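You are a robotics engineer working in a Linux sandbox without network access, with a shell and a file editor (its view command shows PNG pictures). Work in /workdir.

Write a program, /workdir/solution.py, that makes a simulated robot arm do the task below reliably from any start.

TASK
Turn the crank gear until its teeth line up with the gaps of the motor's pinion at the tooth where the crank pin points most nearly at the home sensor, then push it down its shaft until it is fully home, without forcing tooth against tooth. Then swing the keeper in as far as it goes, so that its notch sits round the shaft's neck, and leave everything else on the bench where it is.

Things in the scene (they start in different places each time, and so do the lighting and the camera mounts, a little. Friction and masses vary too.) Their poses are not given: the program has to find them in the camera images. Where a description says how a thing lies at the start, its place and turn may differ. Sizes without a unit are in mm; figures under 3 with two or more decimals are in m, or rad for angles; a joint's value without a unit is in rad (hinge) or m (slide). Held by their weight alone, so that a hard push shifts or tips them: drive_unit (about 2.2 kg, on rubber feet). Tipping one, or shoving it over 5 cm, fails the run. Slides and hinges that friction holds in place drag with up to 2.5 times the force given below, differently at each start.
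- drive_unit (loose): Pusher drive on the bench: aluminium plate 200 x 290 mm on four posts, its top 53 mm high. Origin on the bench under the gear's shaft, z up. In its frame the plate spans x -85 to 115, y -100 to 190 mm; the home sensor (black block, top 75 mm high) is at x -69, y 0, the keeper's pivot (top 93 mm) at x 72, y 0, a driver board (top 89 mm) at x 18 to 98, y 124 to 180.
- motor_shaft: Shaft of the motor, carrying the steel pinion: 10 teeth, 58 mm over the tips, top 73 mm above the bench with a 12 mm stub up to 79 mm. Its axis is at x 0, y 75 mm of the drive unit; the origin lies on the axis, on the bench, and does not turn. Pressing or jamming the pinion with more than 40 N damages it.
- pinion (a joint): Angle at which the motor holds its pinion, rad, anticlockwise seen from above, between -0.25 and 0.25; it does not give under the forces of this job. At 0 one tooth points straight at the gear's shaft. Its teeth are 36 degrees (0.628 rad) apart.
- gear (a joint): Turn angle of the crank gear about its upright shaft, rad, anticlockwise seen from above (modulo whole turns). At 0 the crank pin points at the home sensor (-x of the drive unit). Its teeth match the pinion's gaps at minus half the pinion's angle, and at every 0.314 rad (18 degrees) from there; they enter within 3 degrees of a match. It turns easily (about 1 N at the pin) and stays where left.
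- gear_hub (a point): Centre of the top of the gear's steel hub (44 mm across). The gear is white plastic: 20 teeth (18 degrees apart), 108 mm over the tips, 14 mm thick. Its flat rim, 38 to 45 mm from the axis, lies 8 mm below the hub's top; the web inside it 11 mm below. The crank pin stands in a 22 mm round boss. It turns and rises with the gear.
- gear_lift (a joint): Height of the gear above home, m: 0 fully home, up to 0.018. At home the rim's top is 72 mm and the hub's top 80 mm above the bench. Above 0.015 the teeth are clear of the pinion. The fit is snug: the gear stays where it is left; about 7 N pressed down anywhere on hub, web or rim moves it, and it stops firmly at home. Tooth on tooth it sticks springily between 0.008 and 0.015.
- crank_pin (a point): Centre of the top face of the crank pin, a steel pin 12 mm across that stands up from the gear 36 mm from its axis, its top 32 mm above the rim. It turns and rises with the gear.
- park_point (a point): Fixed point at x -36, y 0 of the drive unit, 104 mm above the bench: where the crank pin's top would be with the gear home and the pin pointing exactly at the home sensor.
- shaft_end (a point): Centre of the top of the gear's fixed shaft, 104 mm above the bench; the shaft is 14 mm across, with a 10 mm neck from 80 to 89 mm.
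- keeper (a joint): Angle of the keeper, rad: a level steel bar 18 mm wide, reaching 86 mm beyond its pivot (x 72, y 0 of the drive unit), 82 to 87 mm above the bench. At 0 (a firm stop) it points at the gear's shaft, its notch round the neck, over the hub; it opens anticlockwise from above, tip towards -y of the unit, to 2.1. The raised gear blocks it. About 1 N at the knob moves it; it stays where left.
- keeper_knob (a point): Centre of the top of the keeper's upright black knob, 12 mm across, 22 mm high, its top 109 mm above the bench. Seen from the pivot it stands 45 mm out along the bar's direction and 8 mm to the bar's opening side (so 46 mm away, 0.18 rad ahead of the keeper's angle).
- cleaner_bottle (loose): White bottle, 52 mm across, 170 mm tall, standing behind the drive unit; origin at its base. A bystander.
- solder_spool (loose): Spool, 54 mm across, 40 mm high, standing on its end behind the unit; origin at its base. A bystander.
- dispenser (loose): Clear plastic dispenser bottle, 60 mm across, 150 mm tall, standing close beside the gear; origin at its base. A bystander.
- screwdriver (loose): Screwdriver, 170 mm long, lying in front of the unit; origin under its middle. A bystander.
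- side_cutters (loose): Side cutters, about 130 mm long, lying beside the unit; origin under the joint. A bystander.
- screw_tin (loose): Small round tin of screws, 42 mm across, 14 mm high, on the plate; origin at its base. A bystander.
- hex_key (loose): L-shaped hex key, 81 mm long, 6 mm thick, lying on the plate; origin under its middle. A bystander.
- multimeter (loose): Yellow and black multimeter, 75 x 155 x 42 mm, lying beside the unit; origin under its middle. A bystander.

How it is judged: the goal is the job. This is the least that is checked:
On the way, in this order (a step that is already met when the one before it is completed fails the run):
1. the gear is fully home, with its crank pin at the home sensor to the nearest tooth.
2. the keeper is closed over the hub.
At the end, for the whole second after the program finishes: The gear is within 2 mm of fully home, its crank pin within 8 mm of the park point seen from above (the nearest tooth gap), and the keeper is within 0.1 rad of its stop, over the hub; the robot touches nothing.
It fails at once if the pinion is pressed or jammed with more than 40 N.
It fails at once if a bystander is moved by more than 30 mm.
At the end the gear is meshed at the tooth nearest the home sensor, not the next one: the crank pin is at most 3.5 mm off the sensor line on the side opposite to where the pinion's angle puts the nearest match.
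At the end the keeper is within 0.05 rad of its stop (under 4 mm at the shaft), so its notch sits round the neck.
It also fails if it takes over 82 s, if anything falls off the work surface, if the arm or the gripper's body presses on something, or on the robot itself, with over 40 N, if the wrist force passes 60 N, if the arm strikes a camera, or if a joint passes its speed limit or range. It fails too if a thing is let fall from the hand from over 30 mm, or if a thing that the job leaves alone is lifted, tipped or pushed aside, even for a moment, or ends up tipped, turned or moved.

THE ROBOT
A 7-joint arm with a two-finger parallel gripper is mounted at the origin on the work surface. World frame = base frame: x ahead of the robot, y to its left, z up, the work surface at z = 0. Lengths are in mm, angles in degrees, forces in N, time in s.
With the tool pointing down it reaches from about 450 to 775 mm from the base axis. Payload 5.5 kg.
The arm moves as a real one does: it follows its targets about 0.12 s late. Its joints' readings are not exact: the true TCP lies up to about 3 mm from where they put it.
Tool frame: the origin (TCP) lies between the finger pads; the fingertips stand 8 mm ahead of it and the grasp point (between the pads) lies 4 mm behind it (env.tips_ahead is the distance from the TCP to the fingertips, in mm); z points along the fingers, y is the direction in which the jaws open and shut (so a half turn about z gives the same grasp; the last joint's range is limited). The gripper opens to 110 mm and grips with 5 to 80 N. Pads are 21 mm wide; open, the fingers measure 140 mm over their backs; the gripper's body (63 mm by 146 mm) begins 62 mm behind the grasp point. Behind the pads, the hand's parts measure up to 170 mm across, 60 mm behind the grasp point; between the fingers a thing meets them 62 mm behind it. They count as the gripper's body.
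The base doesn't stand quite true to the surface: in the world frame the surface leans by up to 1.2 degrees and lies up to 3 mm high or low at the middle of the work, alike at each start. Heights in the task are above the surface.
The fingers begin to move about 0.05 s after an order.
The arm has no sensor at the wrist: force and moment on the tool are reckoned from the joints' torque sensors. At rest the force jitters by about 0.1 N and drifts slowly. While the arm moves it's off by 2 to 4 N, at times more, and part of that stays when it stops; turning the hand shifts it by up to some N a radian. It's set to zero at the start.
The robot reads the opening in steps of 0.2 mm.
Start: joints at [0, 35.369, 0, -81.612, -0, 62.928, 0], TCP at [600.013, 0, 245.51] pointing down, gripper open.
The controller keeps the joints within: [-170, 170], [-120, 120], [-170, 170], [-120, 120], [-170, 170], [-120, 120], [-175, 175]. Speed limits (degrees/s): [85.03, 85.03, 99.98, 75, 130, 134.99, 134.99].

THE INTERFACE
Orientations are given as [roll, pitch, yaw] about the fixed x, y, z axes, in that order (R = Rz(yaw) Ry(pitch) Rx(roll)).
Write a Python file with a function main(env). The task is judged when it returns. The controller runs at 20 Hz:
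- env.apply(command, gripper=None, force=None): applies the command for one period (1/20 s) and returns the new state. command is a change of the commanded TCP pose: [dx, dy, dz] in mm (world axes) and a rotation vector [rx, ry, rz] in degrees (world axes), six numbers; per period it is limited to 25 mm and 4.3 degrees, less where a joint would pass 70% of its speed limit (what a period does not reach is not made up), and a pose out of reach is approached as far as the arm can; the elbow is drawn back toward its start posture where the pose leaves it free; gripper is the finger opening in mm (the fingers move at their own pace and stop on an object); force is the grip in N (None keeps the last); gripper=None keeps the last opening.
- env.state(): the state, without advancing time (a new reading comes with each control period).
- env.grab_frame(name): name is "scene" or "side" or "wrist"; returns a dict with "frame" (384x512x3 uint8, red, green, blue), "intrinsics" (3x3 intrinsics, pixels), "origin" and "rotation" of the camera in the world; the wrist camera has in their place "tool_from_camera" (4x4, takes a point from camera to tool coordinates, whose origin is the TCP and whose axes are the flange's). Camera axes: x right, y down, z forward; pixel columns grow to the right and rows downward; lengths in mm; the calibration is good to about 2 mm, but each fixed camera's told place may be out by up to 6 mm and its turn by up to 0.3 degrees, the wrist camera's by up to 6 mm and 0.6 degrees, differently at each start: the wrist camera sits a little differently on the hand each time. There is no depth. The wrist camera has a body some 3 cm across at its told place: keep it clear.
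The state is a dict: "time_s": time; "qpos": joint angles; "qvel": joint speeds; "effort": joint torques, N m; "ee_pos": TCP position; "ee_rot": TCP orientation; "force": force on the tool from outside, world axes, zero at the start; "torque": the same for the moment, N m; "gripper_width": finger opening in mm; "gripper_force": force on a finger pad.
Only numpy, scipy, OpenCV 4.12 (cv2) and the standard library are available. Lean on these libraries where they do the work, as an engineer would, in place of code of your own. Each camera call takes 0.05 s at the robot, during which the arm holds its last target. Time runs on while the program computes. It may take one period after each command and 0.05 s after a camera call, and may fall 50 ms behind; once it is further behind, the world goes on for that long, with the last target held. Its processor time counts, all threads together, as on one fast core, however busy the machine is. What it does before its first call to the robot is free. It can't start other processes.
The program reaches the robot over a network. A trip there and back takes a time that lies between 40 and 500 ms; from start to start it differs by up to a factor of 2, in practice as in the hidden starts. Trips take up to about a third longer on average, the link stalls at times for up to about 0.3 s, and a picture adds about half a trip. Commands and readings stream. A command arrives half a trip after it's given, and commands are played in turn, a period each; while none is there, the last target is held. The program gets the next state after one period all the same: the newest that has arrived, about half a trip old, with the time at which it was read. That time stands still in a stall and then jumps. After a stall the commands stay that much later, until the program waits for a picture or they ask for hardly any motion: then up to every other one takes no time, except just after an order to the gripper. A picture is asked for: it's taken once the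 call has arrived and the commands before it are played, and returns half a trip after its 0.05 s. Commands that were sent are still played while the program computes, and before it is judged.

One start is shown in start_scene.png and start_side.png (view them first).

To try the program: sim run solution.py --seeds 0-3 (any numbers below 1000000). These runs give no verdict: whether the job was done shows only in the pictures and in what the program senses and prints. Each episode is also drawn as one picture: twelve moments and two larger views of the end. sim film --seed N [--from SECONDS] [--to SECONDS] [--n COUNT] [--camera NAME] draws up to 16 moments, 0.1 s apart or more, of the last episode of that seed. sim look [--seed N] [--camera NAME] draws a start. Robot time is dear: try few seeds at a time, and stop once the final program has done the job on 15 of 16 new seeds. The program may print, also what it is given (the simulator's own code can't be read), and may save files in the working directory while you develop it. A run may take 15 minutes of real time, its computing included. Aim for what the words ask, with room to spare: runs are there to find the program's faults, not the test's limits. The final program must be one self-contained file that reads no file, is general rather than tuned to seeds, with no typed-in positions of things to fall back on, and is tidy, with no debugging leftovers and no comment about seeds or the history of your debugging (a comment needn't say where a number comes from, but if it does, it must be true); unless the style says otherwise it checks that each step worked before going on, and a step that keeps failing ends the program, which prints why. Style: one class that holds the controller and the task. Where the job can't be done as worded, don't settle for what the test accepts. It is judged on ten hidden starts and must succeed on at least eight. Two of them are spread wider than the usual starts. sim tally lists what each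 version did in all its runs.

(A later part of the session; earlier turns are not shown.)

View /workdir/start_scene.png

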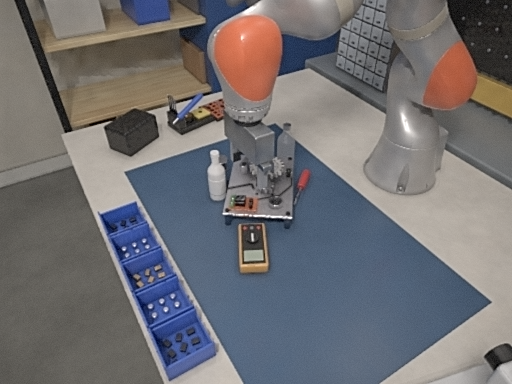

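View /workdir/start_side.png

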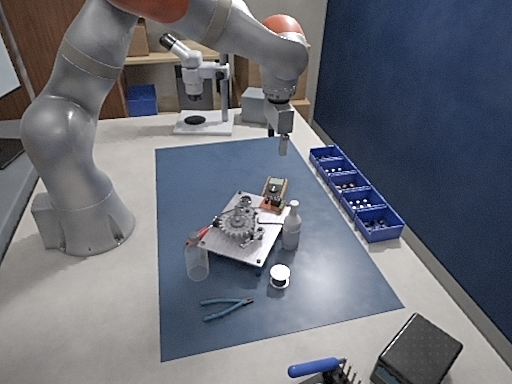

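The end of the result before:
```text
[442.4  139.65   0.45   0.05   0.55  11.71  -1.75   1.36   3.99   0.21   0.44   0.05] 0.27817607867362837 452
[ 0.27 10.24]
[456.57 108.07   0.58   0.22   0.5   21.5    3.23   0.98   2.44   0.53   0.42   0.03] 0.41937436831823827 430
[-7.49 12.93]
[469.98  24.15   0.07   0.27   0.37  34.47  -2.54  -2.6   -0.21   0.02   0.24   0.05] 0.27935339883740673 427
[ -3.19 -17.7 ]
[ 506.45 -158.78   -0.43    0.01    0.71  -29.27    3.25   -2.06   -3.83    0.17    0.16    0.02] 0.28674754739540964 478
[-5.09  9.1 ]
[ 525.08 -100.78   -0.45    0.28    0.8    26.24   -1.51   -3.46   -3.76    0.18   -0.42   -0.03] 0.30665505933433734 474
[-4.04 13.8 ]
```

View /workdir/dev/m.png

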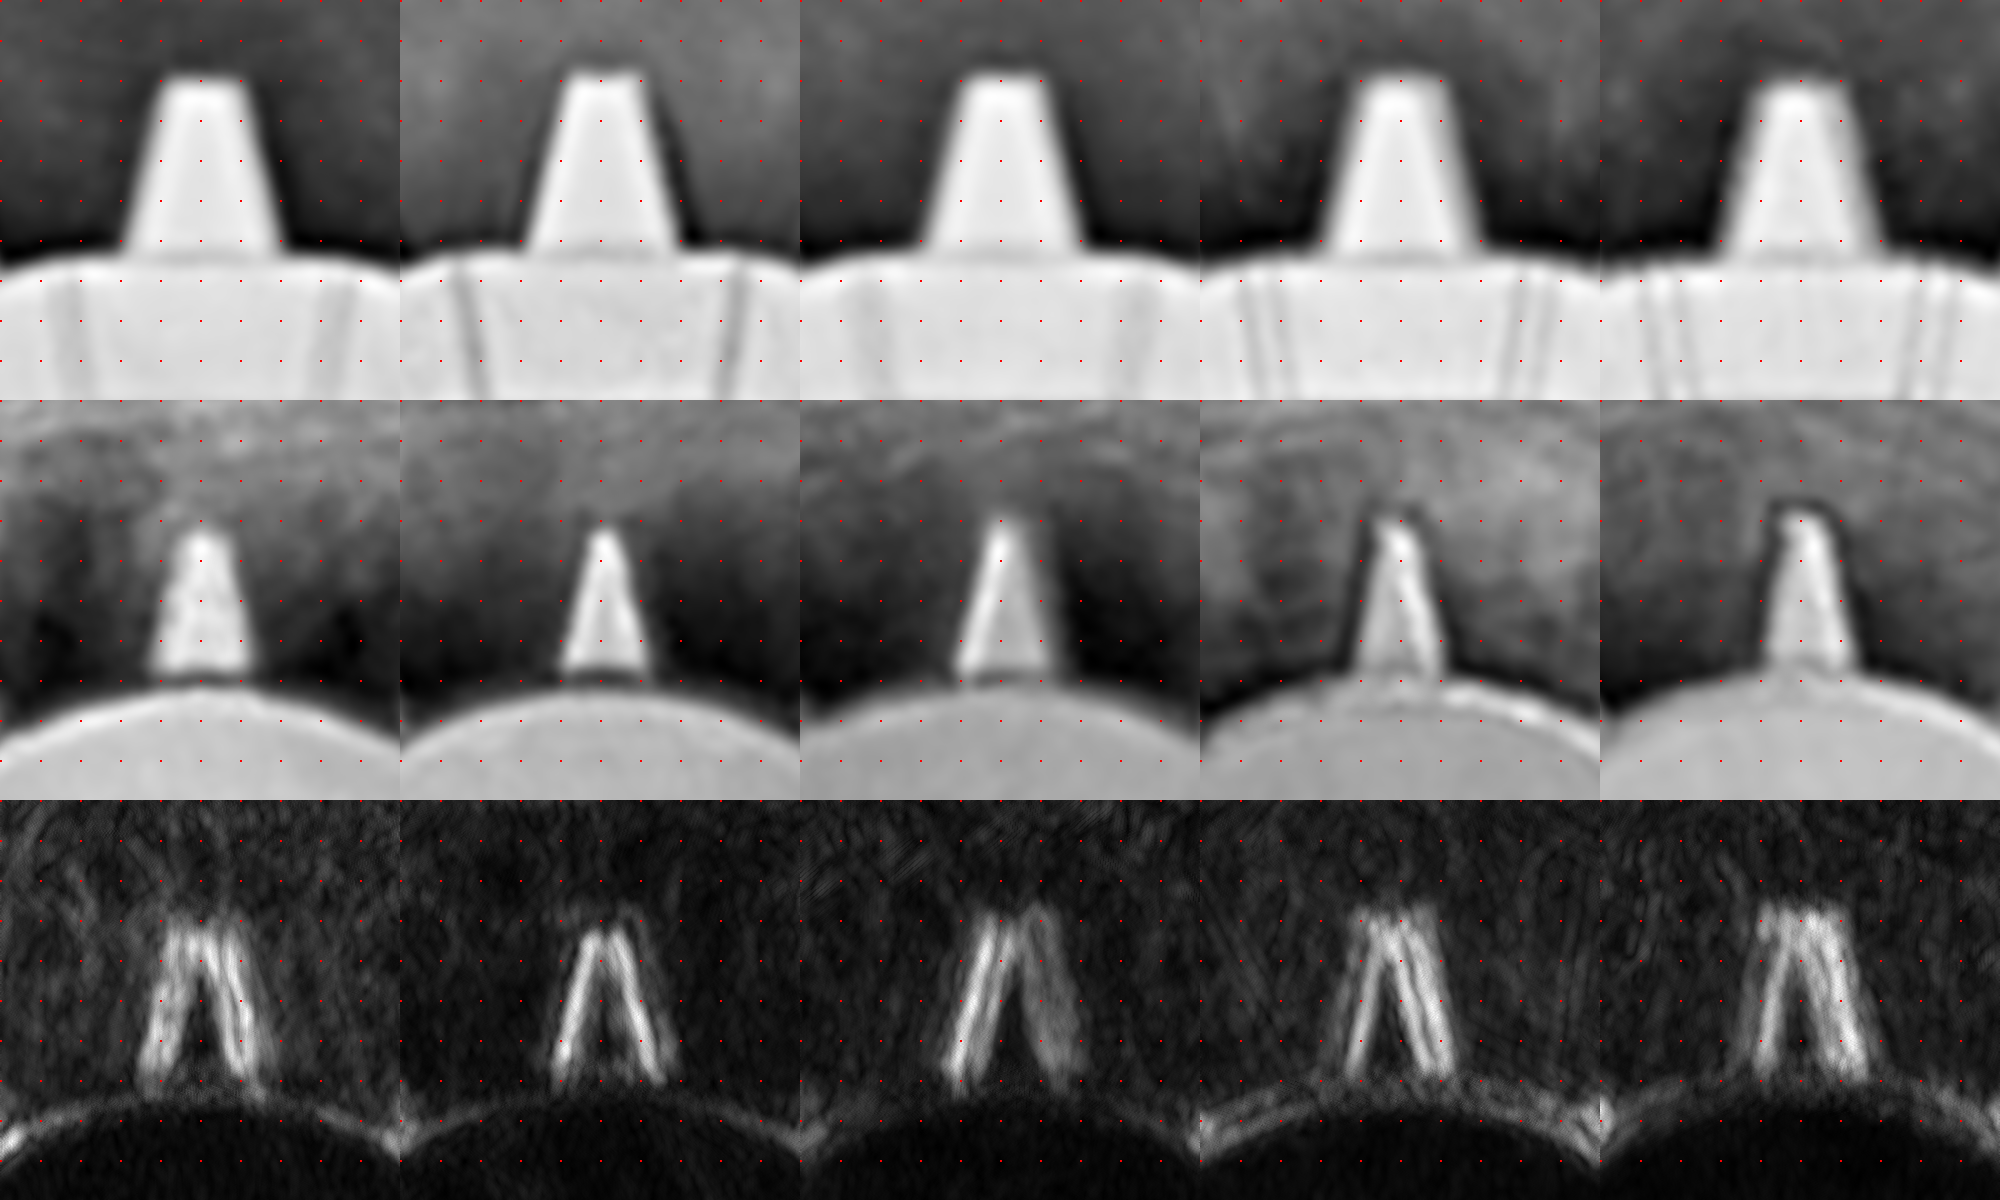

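```bash
cd /workdir; cat > solution.py <<'E'
"""Mesh the crank gear with the motor's pinion, press it home and close the keeper.

The wrist camera finds the drive unit from high up. An edge model of the unit is then
fitted to three close pictures, which also calibrates the camera's place on the hand.
The crank pin and the keeper's knob are pushed round their arcs by the inside of a
finger; the gear is pressed on its hub with a finger either side of the shaft. Each step
is checked in a new picture. Units are mm, degrees, N and s.
"""
import cv2
import numpy as np
from scipy.ndimage import gaussian_filter1d, map_coordinates
from scipy.optimize import least_squares
from scipy.spatial.transform import Rotation

# The drive unit in its own frame, with the gear home.
PLATE_MIN, PLATE_MAX, PLATE_TOP = np.array([-85, -100]), np.array([115, 190]), 53
BOARD_MIN, BOARD_MAX, BOARD_TOP = np.array([18, 124]), np.array([98, 180]), 62
SHAFT, MOTOR, PIVOT = np.array([0, 0]), np.array([0, 75]), np.array([72, 0])
RIM_TOP, HUB_TOP, PIN_TOP, BAR_TOP, KNOB_TOP = 72, 80, 104, 87, 109
PIN, KNOB = np.array([-36, 0]), np.array([-45, -8])     # from their axes, at angle 0
PEG_RADIUS = 6                                          # of both pin and knob
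GEAR_PITCH, PINION_PITCH = 18, 36

# The estimate: pose of the unit, correction to the camera's mount, and the unit's joints.
UNIT, MOUNT = slice(0, 6), slice(6, 12)
UNIT_YAW, LIFT, GEAR, KEEPER = 5, 12, 13, 14
SURVEY_SPREAD = np.array([20, 20, 3, 1, 1, 10, 4, 4, 4, .5, .5, .5, 3, 5, 5])
CHECK_SPREAD = np.array([3, 3, .5, .1, .1, 2, .01, .01, .01, .001, .001, .001, 10, 5, 5])

# Kinds of edge: plate against the blue mat, rim of a dark part, any step in brightness.
ON_MAT, DARK, STEP = 0, 1, 2

# Where the open hand may hide the scene in the wrist picture, in pixels.
HAND_IN_PICTURE = np.array([(0, 384), (0, 310), (40, 310), (110, 232), (175, 232), (175, 310),
                            (415, 310), (415, 232), (512, 232), (512, 384)])

RATE = 20
TRAVEL_SPEED, TURN_SPEED, NEAR_SPEED = 220, 78, 70      # peak values
WRIST_RANGE = 163
OVERVIEW = (550, -15, 430, 0)                           # x, y, z and yaw of the hand
LOOK_HEIGHT = 205                                       # fingertips, clear of the bottles
OPEN, FORK = 110, 24                                    # openings for looking and for working
BUMP_FORCE, PRESS_FORCE, STOP_FORCE = 12, 25, 6
GEAR_TOLERANCE, LIFT_TOLERANCE, KEEPER_TOLERANCE = 1.0, 2.0, 1.7
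ATTEMPTS = 3


def transform(position, angles):
    matrix = np.eye(4)
    matrix[:3, :3] = Rotation.from_euler("xyz", angles, degrees=True).as_matrix()
    matrix[:3, 3] = position
    return matrix


def turned(xy, angle):
    c, s = np.cos(np.radians(angle)), np.sin(np.radians(angle))
    return np.asarray(xy) @ np.array([[c, s], [-s, c]])


def wrapped(angle, period=360):
    return (angle + period / 2) % period - period / 2


def eased(duration):
    """Progress from 0 to 1, one value a period, for a move taking `duration` at peak speed."""
    steps = int(RATE * max(np.pi / 2 * duration, 0.4)) + 1
    return (1 - np.cos(np.linspace(0, np.pi, steps + 1)[1:])) / 2


# An edge model has rows of x, y, outward normal, top z, bottom z and kind. Where a side
# faces the camera, the outline seen is the one at its bottom z.
def circle(centre, radius, top, bottom, kind, count=24):
    angles = np.linspace(0, 2 * np.pi, count, endpoint=False)
    normals = np.c_[np.cos(angles), np.sin(angles)]
    return np.c_[centre + radius * normals, normals, np.tile([top, bottom, kind], (count, 1))]


def outline(corners, top, kind, count):
    """Edges along an anticlockwise chain of corners, `count` to a side."""
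    sides = []
    for start, end in zip(np.array(corners[:-1]), np.array(corners[1:])):
        normal = turned(end - start, -90) / np.linalg.norm(end - start)
        points = np.linspace(start, end, count + 2)[1:-1]
        sides.append(np.c_[points, np.tile([*normal, top, top, kind], (count, 1))])
    return np.vstack(sides)


def placed(edges, axis, angle, lift=0):
    return np.c_[turned(edges[:, :2], angle) + axis, turned(edges[:, 2:4], angle),
                 edges[:, 4:6] + lift, edges[:, 6]]


def repeated(edges, angles):
    return np.vstack([placed(edges, 0, angle) for angle in angles])


# Tooth, rib and cap outlines are as measured in wrist pictures.
FIXED_EDGES = np.vstack([
    outline([PLATE_MIN, (PLATE_MAX[0], PLATE_MIN[1]), PLATE_MAX,
             (PLATE_MIN[0], PLATE_MAX[1]), PLATE_MIN], PLATE_TOP, ON_MAT, 40),
    circle(MOTOR, 6, 79, 73, DARK), circle(PIVOT, 6, 93, 89, DARK)])
HUB_EDGES = circle(SHAFT, 22, HUB_TOP, HUB_TOP, STEP, 40)
TOOTH_EDGES = repeated(
    outline([(45.3, -3.9), (54.1, -1.9), (54.1, 1.9), (45.3, 3.9)], RIM_TOP, STEP, 3),
    np.arange(GEAR_PITCH / 2, 360, GEAR_PITCH))
RIB_EDGES = repeated(np.vstack([outline(side, RIM_TOP - 1, STEP, 5) for side in
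                                ([(-25, 2.4), (-37, 2.4)], [(-37, -2.4), (-25, -2.4)])]),
                     range(60, 360, 60))
PIN_EDGES = circle(PIN, PEG_RADIUS, PIN_TOP, PIN_TOP, STEP, 32)
KNOB_EDGES = circle(KNOB, PEG_RADIUS, KNOB_TOP, BAR_TOP, DARK)
PINION_EDGES = repeated(                                # without the teeth the gear may hide
    np.vstack([outline(side, 72.5, STEP, 6) for side in
               ([(20.5, -2.5), (27.5, -0.9)], [(27.5, 0.9), (20.5, 2.5)])]),
    90 + PINION_PITCH * np.arange(-3, 4))


class GearTask:
    """Perception, arm control and the steps of the job."""

    def __init__(self, env):
        self.env = env
        self.state = env.state()
        self.target = np.r_[self.state["ee_pos"], 0.0]  # commanded x, y, z and yaw
        self.estimate = np.zeros(15)
        self.views = []
        self.pinion = 0.0
        self.height_error = 0.0                         # of the estimate, found by touch

    # ---- perception

    @staticmethod
    def make_view(shot, state):
        smooth = cv2.GaussianBlur(shot["frame"].astype(np.float32), (0, 0), 0.7)
        red, green, blue = cv2.split(smooth)
        total = red + green + blue + 15
        clear = cv2.fillPoly(np.ones(red.shape, np.float32), [HAND_IN_PICTURE], 0)
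        return {"grey": total / 3, "blue": (blue - red) / total, "red": (red - green) / total,
                "clear": clear, "intrinsics": shot["intrinsics"],
                "camera": transform(state["ee_pos"], state["ee_rot"]) @ shot["tool_from_camera"]}

    @staticmethod
    def camera_in_unit(view, estimate):
        unit, mount = (transform(*np.split(estimate[part], 2)) for part in (UNIT, MOUNT))
        return np.linalg.inv(unit) @ view["camera"] @ mount

    def project(self, view, estimate, edges):
        camera = self.camera_in_unit(view, estimate)
        facing = np.sum((camera[:2, 3] - edges[:, :2]) * edges[:, 2:4], axis=1) > 0
        points = np.c_[edges[:, :2], np.where(facing, edges[:, 5], edges[:, 4])]
        pixels = (points - camera[:3, 3]) @ camera[:3, :3] @ view["intrinsics"].T
        return pixels[:, :2] / pixels[:, 2:]

    def edge_strengths(self, view, edges, offsets):
        """Pixels, normals and visibility of edges, and their contrast at offsets along normals."""
        pixels = self.project(view, self.estimate, edges)
        along = edges.copy()
        along[:, :2] += 0.01 * turned(edges[:, 2:4], 90)
        normals = turned(self.project(view, self.estimate, along) - pixels, 90)
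        normals /= np.linalg.norm(normals, axis=1, keepdims=True)

        def sample(name, distances, rows=slice(None)):
            spots = pixels[rows, None] + distances[:, None] * normals[rows, None]
            return map_coordinates(view[name], [spots[..., 1], spots[..., 0]], order=1,
                                   mode="constant" if name == "clear" else "nearest")

        strengths = np.empty((len(edges), len(offsets)))
        on_mat = edges[:, 6] == ON_MAT
        for name, rows, gain in (("blue", on_mat, 400), ("grey", ~on_mat, 1)):
            strengths[rows] = gain * (sample(name, offsets + 0.6, rows)
                                      - sample(name, offsets - 0.6, rows))
        strengths = np.where(edges[:, 6:] == STEP, abs(strengths), strengths)
        return pixels, normals, sample("clear", np.zeros(1))[:, 0] > 0.99, strengths

    def scan(self, views, edges, axis, angles, lift=0):
        """How well the pictures show a part at each of the angles, from 0 to 1."""
        trials = np.vstack([placed(edges, axis, angle, lift) for angle in angles])
        support, seen = 0, 0
        for view in views:
            _, _, visible, strengths = self.edge_strengths(view, trials, np.zeros(1))
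            support += (visible * np.tanh(strengths[:, 0] / 15)).reshape(len(angles), -1).sum(1)
            seen += visible.reshape(len(angles), -1).sum(1)
        return support / np.maximum(seen, len(edges))

    @staticmethod
    def rough_model(estimate):
        return np.vstack([FIXED_EDGES, placed(HUB_EDGES, SHAFT, 0, estimate[LIFT])])

    def full_model(self, estimate):
        return np.vstack([self.rough_model(estimate),
                          placed(TOOTH_EDGES, SHAFT, estimate[GEAR], estimate[LIFT]),
                          placed(KNOB_EDGES, PIVOT, estimate[KEEPER])])

    def fit(self, views, model, prior, spread, ranges):
        """Fit the estimate to the nearest edges; return the share of the model that matches."""
        for reach in ranges:
            offsets = np.arange(-reach, reach + 0.1, 0.2)
            matches, seen = [], 0
            for view in views:
                pixels, normals, visible, strengths = self.edge_strengths(
                    view, model(self.estimate), offsets)
                best = np.argmax(strengths * np.exp(-0.5 * (offsets / reach) ** 2), axis=1)
                found = visible & (strengths[np.arange(len(best)), best] > 5)
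                matches.append((view, found, pixels + normals * offsets[best, None], normals))
                seen += visible.sum()

            def residuals(estimate):
                edges = model(estimate)
                gaps = [np.sum((self.project(view, estimate, edges) - spots) * normals, 1)[found]
                        for view, found, spots, normals in matches]
                return np.concatenate([(estimate - prior) / spread, *gaps])

            result = least_squares(residuals, self.estimate, loss="cauchy", f_scale=reach / 4,
                                   x_scale=spread, max_nfev=6)
            self.estimate = result.x
        return np.sum(abs(result.fun[len(prior):]) < 1) / max(seen, 1)

    def locate_plate(self, view):
        """Rough x, y and yaw of the unit: a grey rectangle on the mat with its orange board."""
        cell, size = 3, 256
        corner = view["camera"][:2, 3] - (cell * size / 2 + 100, cell * size / 2)

        def from_above(image, height):
            grid = np.array([[cell, 0, corner[0]], [0, cell, corner[1]], [0, 0, height], [0, 0, 1]])
            warp = view["intrinsics"] @ np.linalg.inv(view["camera"])[:3] @ grid
            return cv2.warpPerspective(cv2.blur(image, (3, 3)) * view["clear"], warp, (size, size),
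                                       flags=cv2.INTER_LINEAR | cv2.WARP_INVERSE_MAP)

        metal = from_above(np.clip((0.06 - view["blue"]) / 0.04, -1, 1), PLATE_TOP)
        orange = from_above(np.clip((view["red"] - 0.02) / 0.06, 0, 1), BOARD_TOP)
        offsets = np.dstack(np.meshgrid(*[cell * np.arange(-82, 83)] * 2))
        candidates = []
        for yaw in range(-180, 180, 3):
            local = turned(offsets, -yaw)
            outside = np.maximum(PLATE_MIN - local, local - PLATE_MAX).max(axis=2)
            plate = np.select([outside < -15, outside < 0, outside < 15], [0.15, 1, -1])
            board = np.all((local > BOARD_MIN) & (local < BOARD_MAX), axis=2)
            score = sum(cv2.filter2D(image, -1, template.astype(np.float32),
                                     borderType=cv2.BORDER_CONSTANT)
                        for image, template in ((metal, plate), (orange, 2 * board)))
            _, peak, _, place = cv2.minMaxLoc(score)
            candidates.append((peak / abs(plate).sum(), *(corner + cell * np.array(place)), yaw))
        return max(candidates)

    def read_angles(self, views):
        """Search all angles of the gear and the keeper."""
        lift = self.estimate[LIFT]
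        phases = np.arange(0, GEAR_PITCH, 0.75)
        phase = phases[self.scan(views, TOOTH_EDGES, SHAFT, phases, lift).argmax()]
        turns = wrapped(phase + np.arange(0, 360, GEAR_PITCH))
        score = sum(self.scan(views, edges, SHAFT, turns, lift) for edges in (PIN_EDGES, RIB_EDGES))
        self.estimate[GEAR] = turns[score.argmax()]
        swings = np.arange(-3, 125, 1.0)
        self.estimate[KEEPER] = swings[self.scan(views, KNOB_EDGES, PIVOT, swings).argmax()]

    def read_pinion(self, views):
        angles = np.arange(-PINION_PITCH / 2, PINION_PITCH / 2, 0.25)
        score = gaussian_filter1d(self.scan(views, PINION_EDGES, MOTOR, angles), 4, mode="wrap")
        self.pinion = angles[score.argmax()]

    def fit_survey(self, views):
        prior = self.estimate.copy()
        self.fit(views, self.rough_model, prior, SURVEY_SPREAD, (20, 12, 6, 3))
        self.read_angles(views)
        prior[[GEAR, KEEPER]] = self.estimate[[GEAR, KEEPER]]
        share = self.fit(views, self.full_model, prior, SURVEY_SPREAD, (3, 2, 2))
        self.read_pinion(views)
        return share

    def fit_check(self, view):
        prior = self.estimate.copy()
        self.fit([view], self.rough_model, prior, CHECK_SPREAD, (8, 4))
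        self.read_angles([view])
        prior[[GEAR, KEEPER]] = self.estimate[[GEAR, KEEPER]]
        return self.fit([view], self.full_model, prior, CHECK_SPREAD, (4, 2, 2))
E
cat > dev/off.py <<'E'
import sys;sys.path.insert(0,'.')
import pickle,glob,time,numpy as np,cv2
from solution import *
np.set_printoptions(precision=2,suppress=True,linewidth=200)
class E:
    def state(s): return {'ee_pos':np.zeros(3)}
def draw(t,f,v):
    e=t.estimate;im=cv2.resize(f['frame'][...,::-1],None,fx=2,fy=2,interpolation=cv2.INTER_CUBIC)
    for ed,c in((t.full_model(e),(0,0,255)),(placed(PIN_EDGES,SHAFT,e[GEAR],e[LIFT]),(0,255,0)),(placed(RIB_EDGES,SHAFT,e[GEAR],e[LIFT]),(255,0,0)),(placed(PINION_EDGES,MOTOR,t.pinion),(0,255,255))):
        for q in t.project(v,e,ed): cv2.circle(im,tuple(np.round((q*2+.5)*8).astype(int).tolist()),7,c,-1,cv2.LINE_AA,3)
    return im
if __name__=='__main__':
  out=[]
  for fn in sorted(glob.glob('data/s_*')):
    raw,U=pickle.load(open(fn,'rb'));t=GearTask(E());V=[t.make_view(*r) for r in raw]
    t0=time.process_time();m,x,y,a=t.locate_plate(V[0]);t1=time.process_time();print(fn,np.array([m,x,y,a]))
    t.estimate[[0,1,5,LIFT]]=x,y,a,17
    sh=t.fit_survey(V[1:]);print('  ',t.estimate,t.pinion,round(sh,2),'cpu',round(t1-t0,2),round(time.process_time()-t1,2))
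    out.append(draw(t,raw[2][0],V[2])[:600,200:900]);e=t.estimate.copy()
    for vs in ([V[1]],[V[2]],[V[3]],V[1:]):
        t.estimate=e.copy();turns=e[GEAR]+np.arange(0,360,18)
        s=[t.scan(vs,ed,SHAFT,turns,e[LIFT]) for ed in (PIN_EDGES,RIB_EDGES)];s.append(s[0]+s[1])
        k=t.scan(vs,KNOB_EDGES,PIVOT,np.arange(125.));
        t.read_pinion(vs);print('    pin/rib/sum',[np.array([q[0],q[1:].max()]) for q in s],'knob',k.max().round(2),k[abs(np.arange(125)-e[KEEPER])>10].max().round(2),'pinion',t.pinion,end=' ')
        if len(vs)==1: sh=t.fit_check(vs[0]);print(t.estimate[12:],(t.estimate-e)[:6],round(sh,2))
    print()
  cv2.imwrite('dev/m.png',np.vstack([np.hstack(out[:3]),np.hstack(out[3:6])]))
E
OMP_NUM_THREADS=1 OPENBLAS_NUM_THREADS=1 python3 dev/off.py
```

View /workdir/dev/m.png

```text
data/s_448_140.pkl [  0.77 445.39 140.56  12.  ]
   [442.41 139.68   0.39   0.38   0.43  11.68  -1.27   0.83   3.51   0.13   0.33   0.04  17.18 135.35  66.21] -7.5 0.86 cpu 0.9 0.24
    pin/rib/sum [array([0.54, 0.45]), array([0.7 , 0.63]), array([1.24, 0.83])] knob 0.61 0.3 pinion -7.5 [ 17.01 135.36  66.26] [-0.04 -0.01 -0.06 -0.    0.01 -0.  ] 0.9
    pin/rib/sum [array([0.44, 0.48]), array([0.71, 0.61]), array([1.15, 0.98])] knob 0.83 0.36 pinion -7.5 [ 17.48 135.33  66.57] [ 0.11  0.06  0.01  0.   -0.04 -0.01] 0.85
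    pin/rib/sum [array([0.4 , 0.35]), array([0.69, 0.61]), array([1.1 , 0.82])] knob 0.88 0.32 pinion -7.75 [ 17.12 135.37  67.23] [-0.01 -0.05  0.01 -0.02  0.   -0.01] 0.85
    pin/rib/sum [array([0.46, 0.34]), array([0.7 , 0.62]), array([1.16, 0.88])] knob 0.77 0.27 pinion -7.5 
data/s_456_113.pkl [  0.73 454.38 113.57  21.  ]
   [ 456.58  108.27    0.44    0.46    0.35   21.46    3.7     1.28    2.2     0.62    0.32    0.03   17.76 -160.49   83.11] -4.5 0.8 cpu 0.81 0.22
    pin/rib/sum [array([0.47, 0.34]), array([0.69, 0.61]), array([1.16, 0.77])] knob 0.42 0.23 pinion -4.5 [  17.47 -160.46   83.31] [-0.11  0.02 -0.04  0.02  0.03 -0.05] 0.86
    pin/rib/sum [array([0.65, 0.41]), array([0.68, 0.57]), array([1.32, 0.86])] knob 0.88 0.17 pinion -4.25 [  17.68 -160.49   83.1 ] [ 0.17  0.05  0.13  0.   -0.09  0.  ] 0.8
    pin/rib/sum [array([0.46, 0.41]), array([0.69, 0.62]), array([1.15, 0.79])] knob 0.87 0.23 pinion -4.25 [  18.19 -160.46   82.89] [-0.01 -0.03 -0.1  -0.04  0.01  0.01] 0.77
    pin/rib/sum [array([0.53, 0.32]), array([0.68, 0.6 ]), array([1.21, 0.82])] knob 0.84 0.13 pinion -4.5 
data/s_472_24.pkl [  0.68 469.39  23.58  33.  ]
   [ 469.96   24.16   -0.1     0.53    0.47   34.47   -2.79   -3.1    -0.46   -0.06    0.27    0.05   17.93 -138.11   99.21] 1.5 0.83 cpu 0.83 0.22
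    pin/rib/sum [array([0.5 , 0.39]), array([0.73, 0.62]), array([1.22, 0.96])] knob 0.76 0.26 pinion 1.5 [  17.83 -138.14   98.93] [ 0.    0.07  0.06  0.02 -0.01  0.02] 0.92
    pin/rib/sum [array([0.47, 0.42]), array([0.73, 0.62]), array([1.19, 0.88])] knob 0.72 0.19 pinion 1.5 [  18.03 -138.11   99.4 ] [ 0.06 -0.02  0.07  0.01 -0.03 -0.02] 0.81
    pin/rib/sum [array([0.47, 0.39]), array([0.69, 0.6 ]), array([1.17, 0.78])] knob 0.74 0.29 pinion 1.5 [  18.05 -138.09   99.25] [-0.08  0.04 -0.1  -0.    0.03  0.01] 0.76
    pin/rib/sum [array([0.48, 0.37]), array([0.72, 0.61]), array([1.19, 0.88])] knob 0.75 0.12 pinion 1.5 
data/s_502_-150.pkl [   0.88  502.38 -150.43  -30.  ]
   [ 506.6  -158.88   -0.27   -0.12    0.17  -29.3     2.58   -2.41   -4.43    0.11    0.28    0.03   16.96 -176.25  107.42] -9.5 0.84 cpu 0.82 0.22
    pin/rib/sum [array([0.57, 0.46]), array([0.74, 0.65]), array([1.31, 0.93])] knob 0.3 0.15 pinion -9.75 [  16.5  -176.22  107.47] [ 0.02 -0.01  0.19  0.01 -0.02 -0.04] 0.88
    pin/rib/sum [array([0.58, 0.5 ]), array([0.73, 0.67]), array([1.3 , 1.02])] knob 0.28 0.22 pinion -9.5 [  17.22 -176.3   107.08] [-0.05 -0.   -0.1  -0.03  0.04  0.05] 0.81
    pin/rib/sum [array([0.65, 0.41]), array([0.7 , 0.63]), array([1.35, 1.05])] knob 0.46 0.2 pinion -9.5 [  16.94 -176.23  107.52] [ 0.02  0.06  0.08  0.03  0.01 -0.01] 0.83
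    pin/rib/sum [array([0.6 , 0.36]), array([0.72, 0.65]), array([1.32, 1.  ])] knob 0.45 0.18 pinion -9.5 
data/s_520_-105.pkl [   0.87  520.4  -105.43   27.  ]
   [ 525.17 -100.6    -0.31    0.27    0.29   26.18   -1.32   -4.08   -4.27    0.09   -0.46   -0.02   16.97  -49.21   77.66] -4.0 0.84 cpu 0.82 0.23
    pin/rib/sum [array([0.7 , 0.58]), array([0.74, 0.67]), array([1.44, 0.83])] knob 0.84 0.32 pinion -4.0 [ 16.52 -49.28  77.3 ] [-0.01  0.14  0.12  0.04 -0.02  0.05] 0.85
    pin/rib/sum [array([0.53, 0.48]), array([0.73, 0.63]), array([1.26, 1.03])] knob 0.7 0.16 pinion -3.75 [ 17.1  -49.26  77.97] [ 0.01 -0.05 -0.04 -0.01  0.   -0.01] 0.82
    pin/rib/sum [array([0.56, 0.47]), array([0.79, 0.69]), array([1.35, 0.97])] knob 0.91 0.22 pinion -4.0 [ 17.12 -49.09  78.24] [-0.1   0.03 -0.04  0.01  0.02 -0.05] 0.88
    pin/rib/sum [array([0.6 , 0.46]), array([0.75, 0.66]), array([1.35, 0.94])] knob 0.82 0.16 pinion -4.0 
data/s_606_201.pkl [  0.58 580.38 110.58   3.  ]
   [576.78 117.26   0.46  -0.14   0.75   3.33  -3.68  -1.66   0.48  -0.26   0.03   0.02  16.8   54.45  60.25] 12.5 0.83 cpu 0.86 0.23
    pin/rib/sum [array([0.48, 0.52]), array([0.72, 0.63]), array([1.2 , 0.92])] knob 0.64 0.32 pinion 13.0 [17.1  54.61 59.62] [-0.26 -0.17  0.16  0.04  0.02 -0.17] 0.91
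    pin/rib/sum [array([0.66, 0.49]), array([0.54, 0.54]), array([1.19, 0.96])] knob 0.75 0.11 pinion 11.0 [16.35 54.37 60.28] [-0.1   0.25  0.53 -0.04 -0.01  0.07] 0.81
    pin/rib/sum [array([0.51, 0.38]), array([0.62, 0.56]), array([1.12, 0.75])] knob 0.56 0.33 pinion 12.5 [17.33 54.45 60.05] [ 0.19 -0.13 -0.31  0.01 -0.01  0.08] 0.81
    pin/rib/sum [array([0.55, 0.38]), array([0.62, 0.58]), array([1.17, 0.88])] knob 0.65 0.2 pinion 12.5
```

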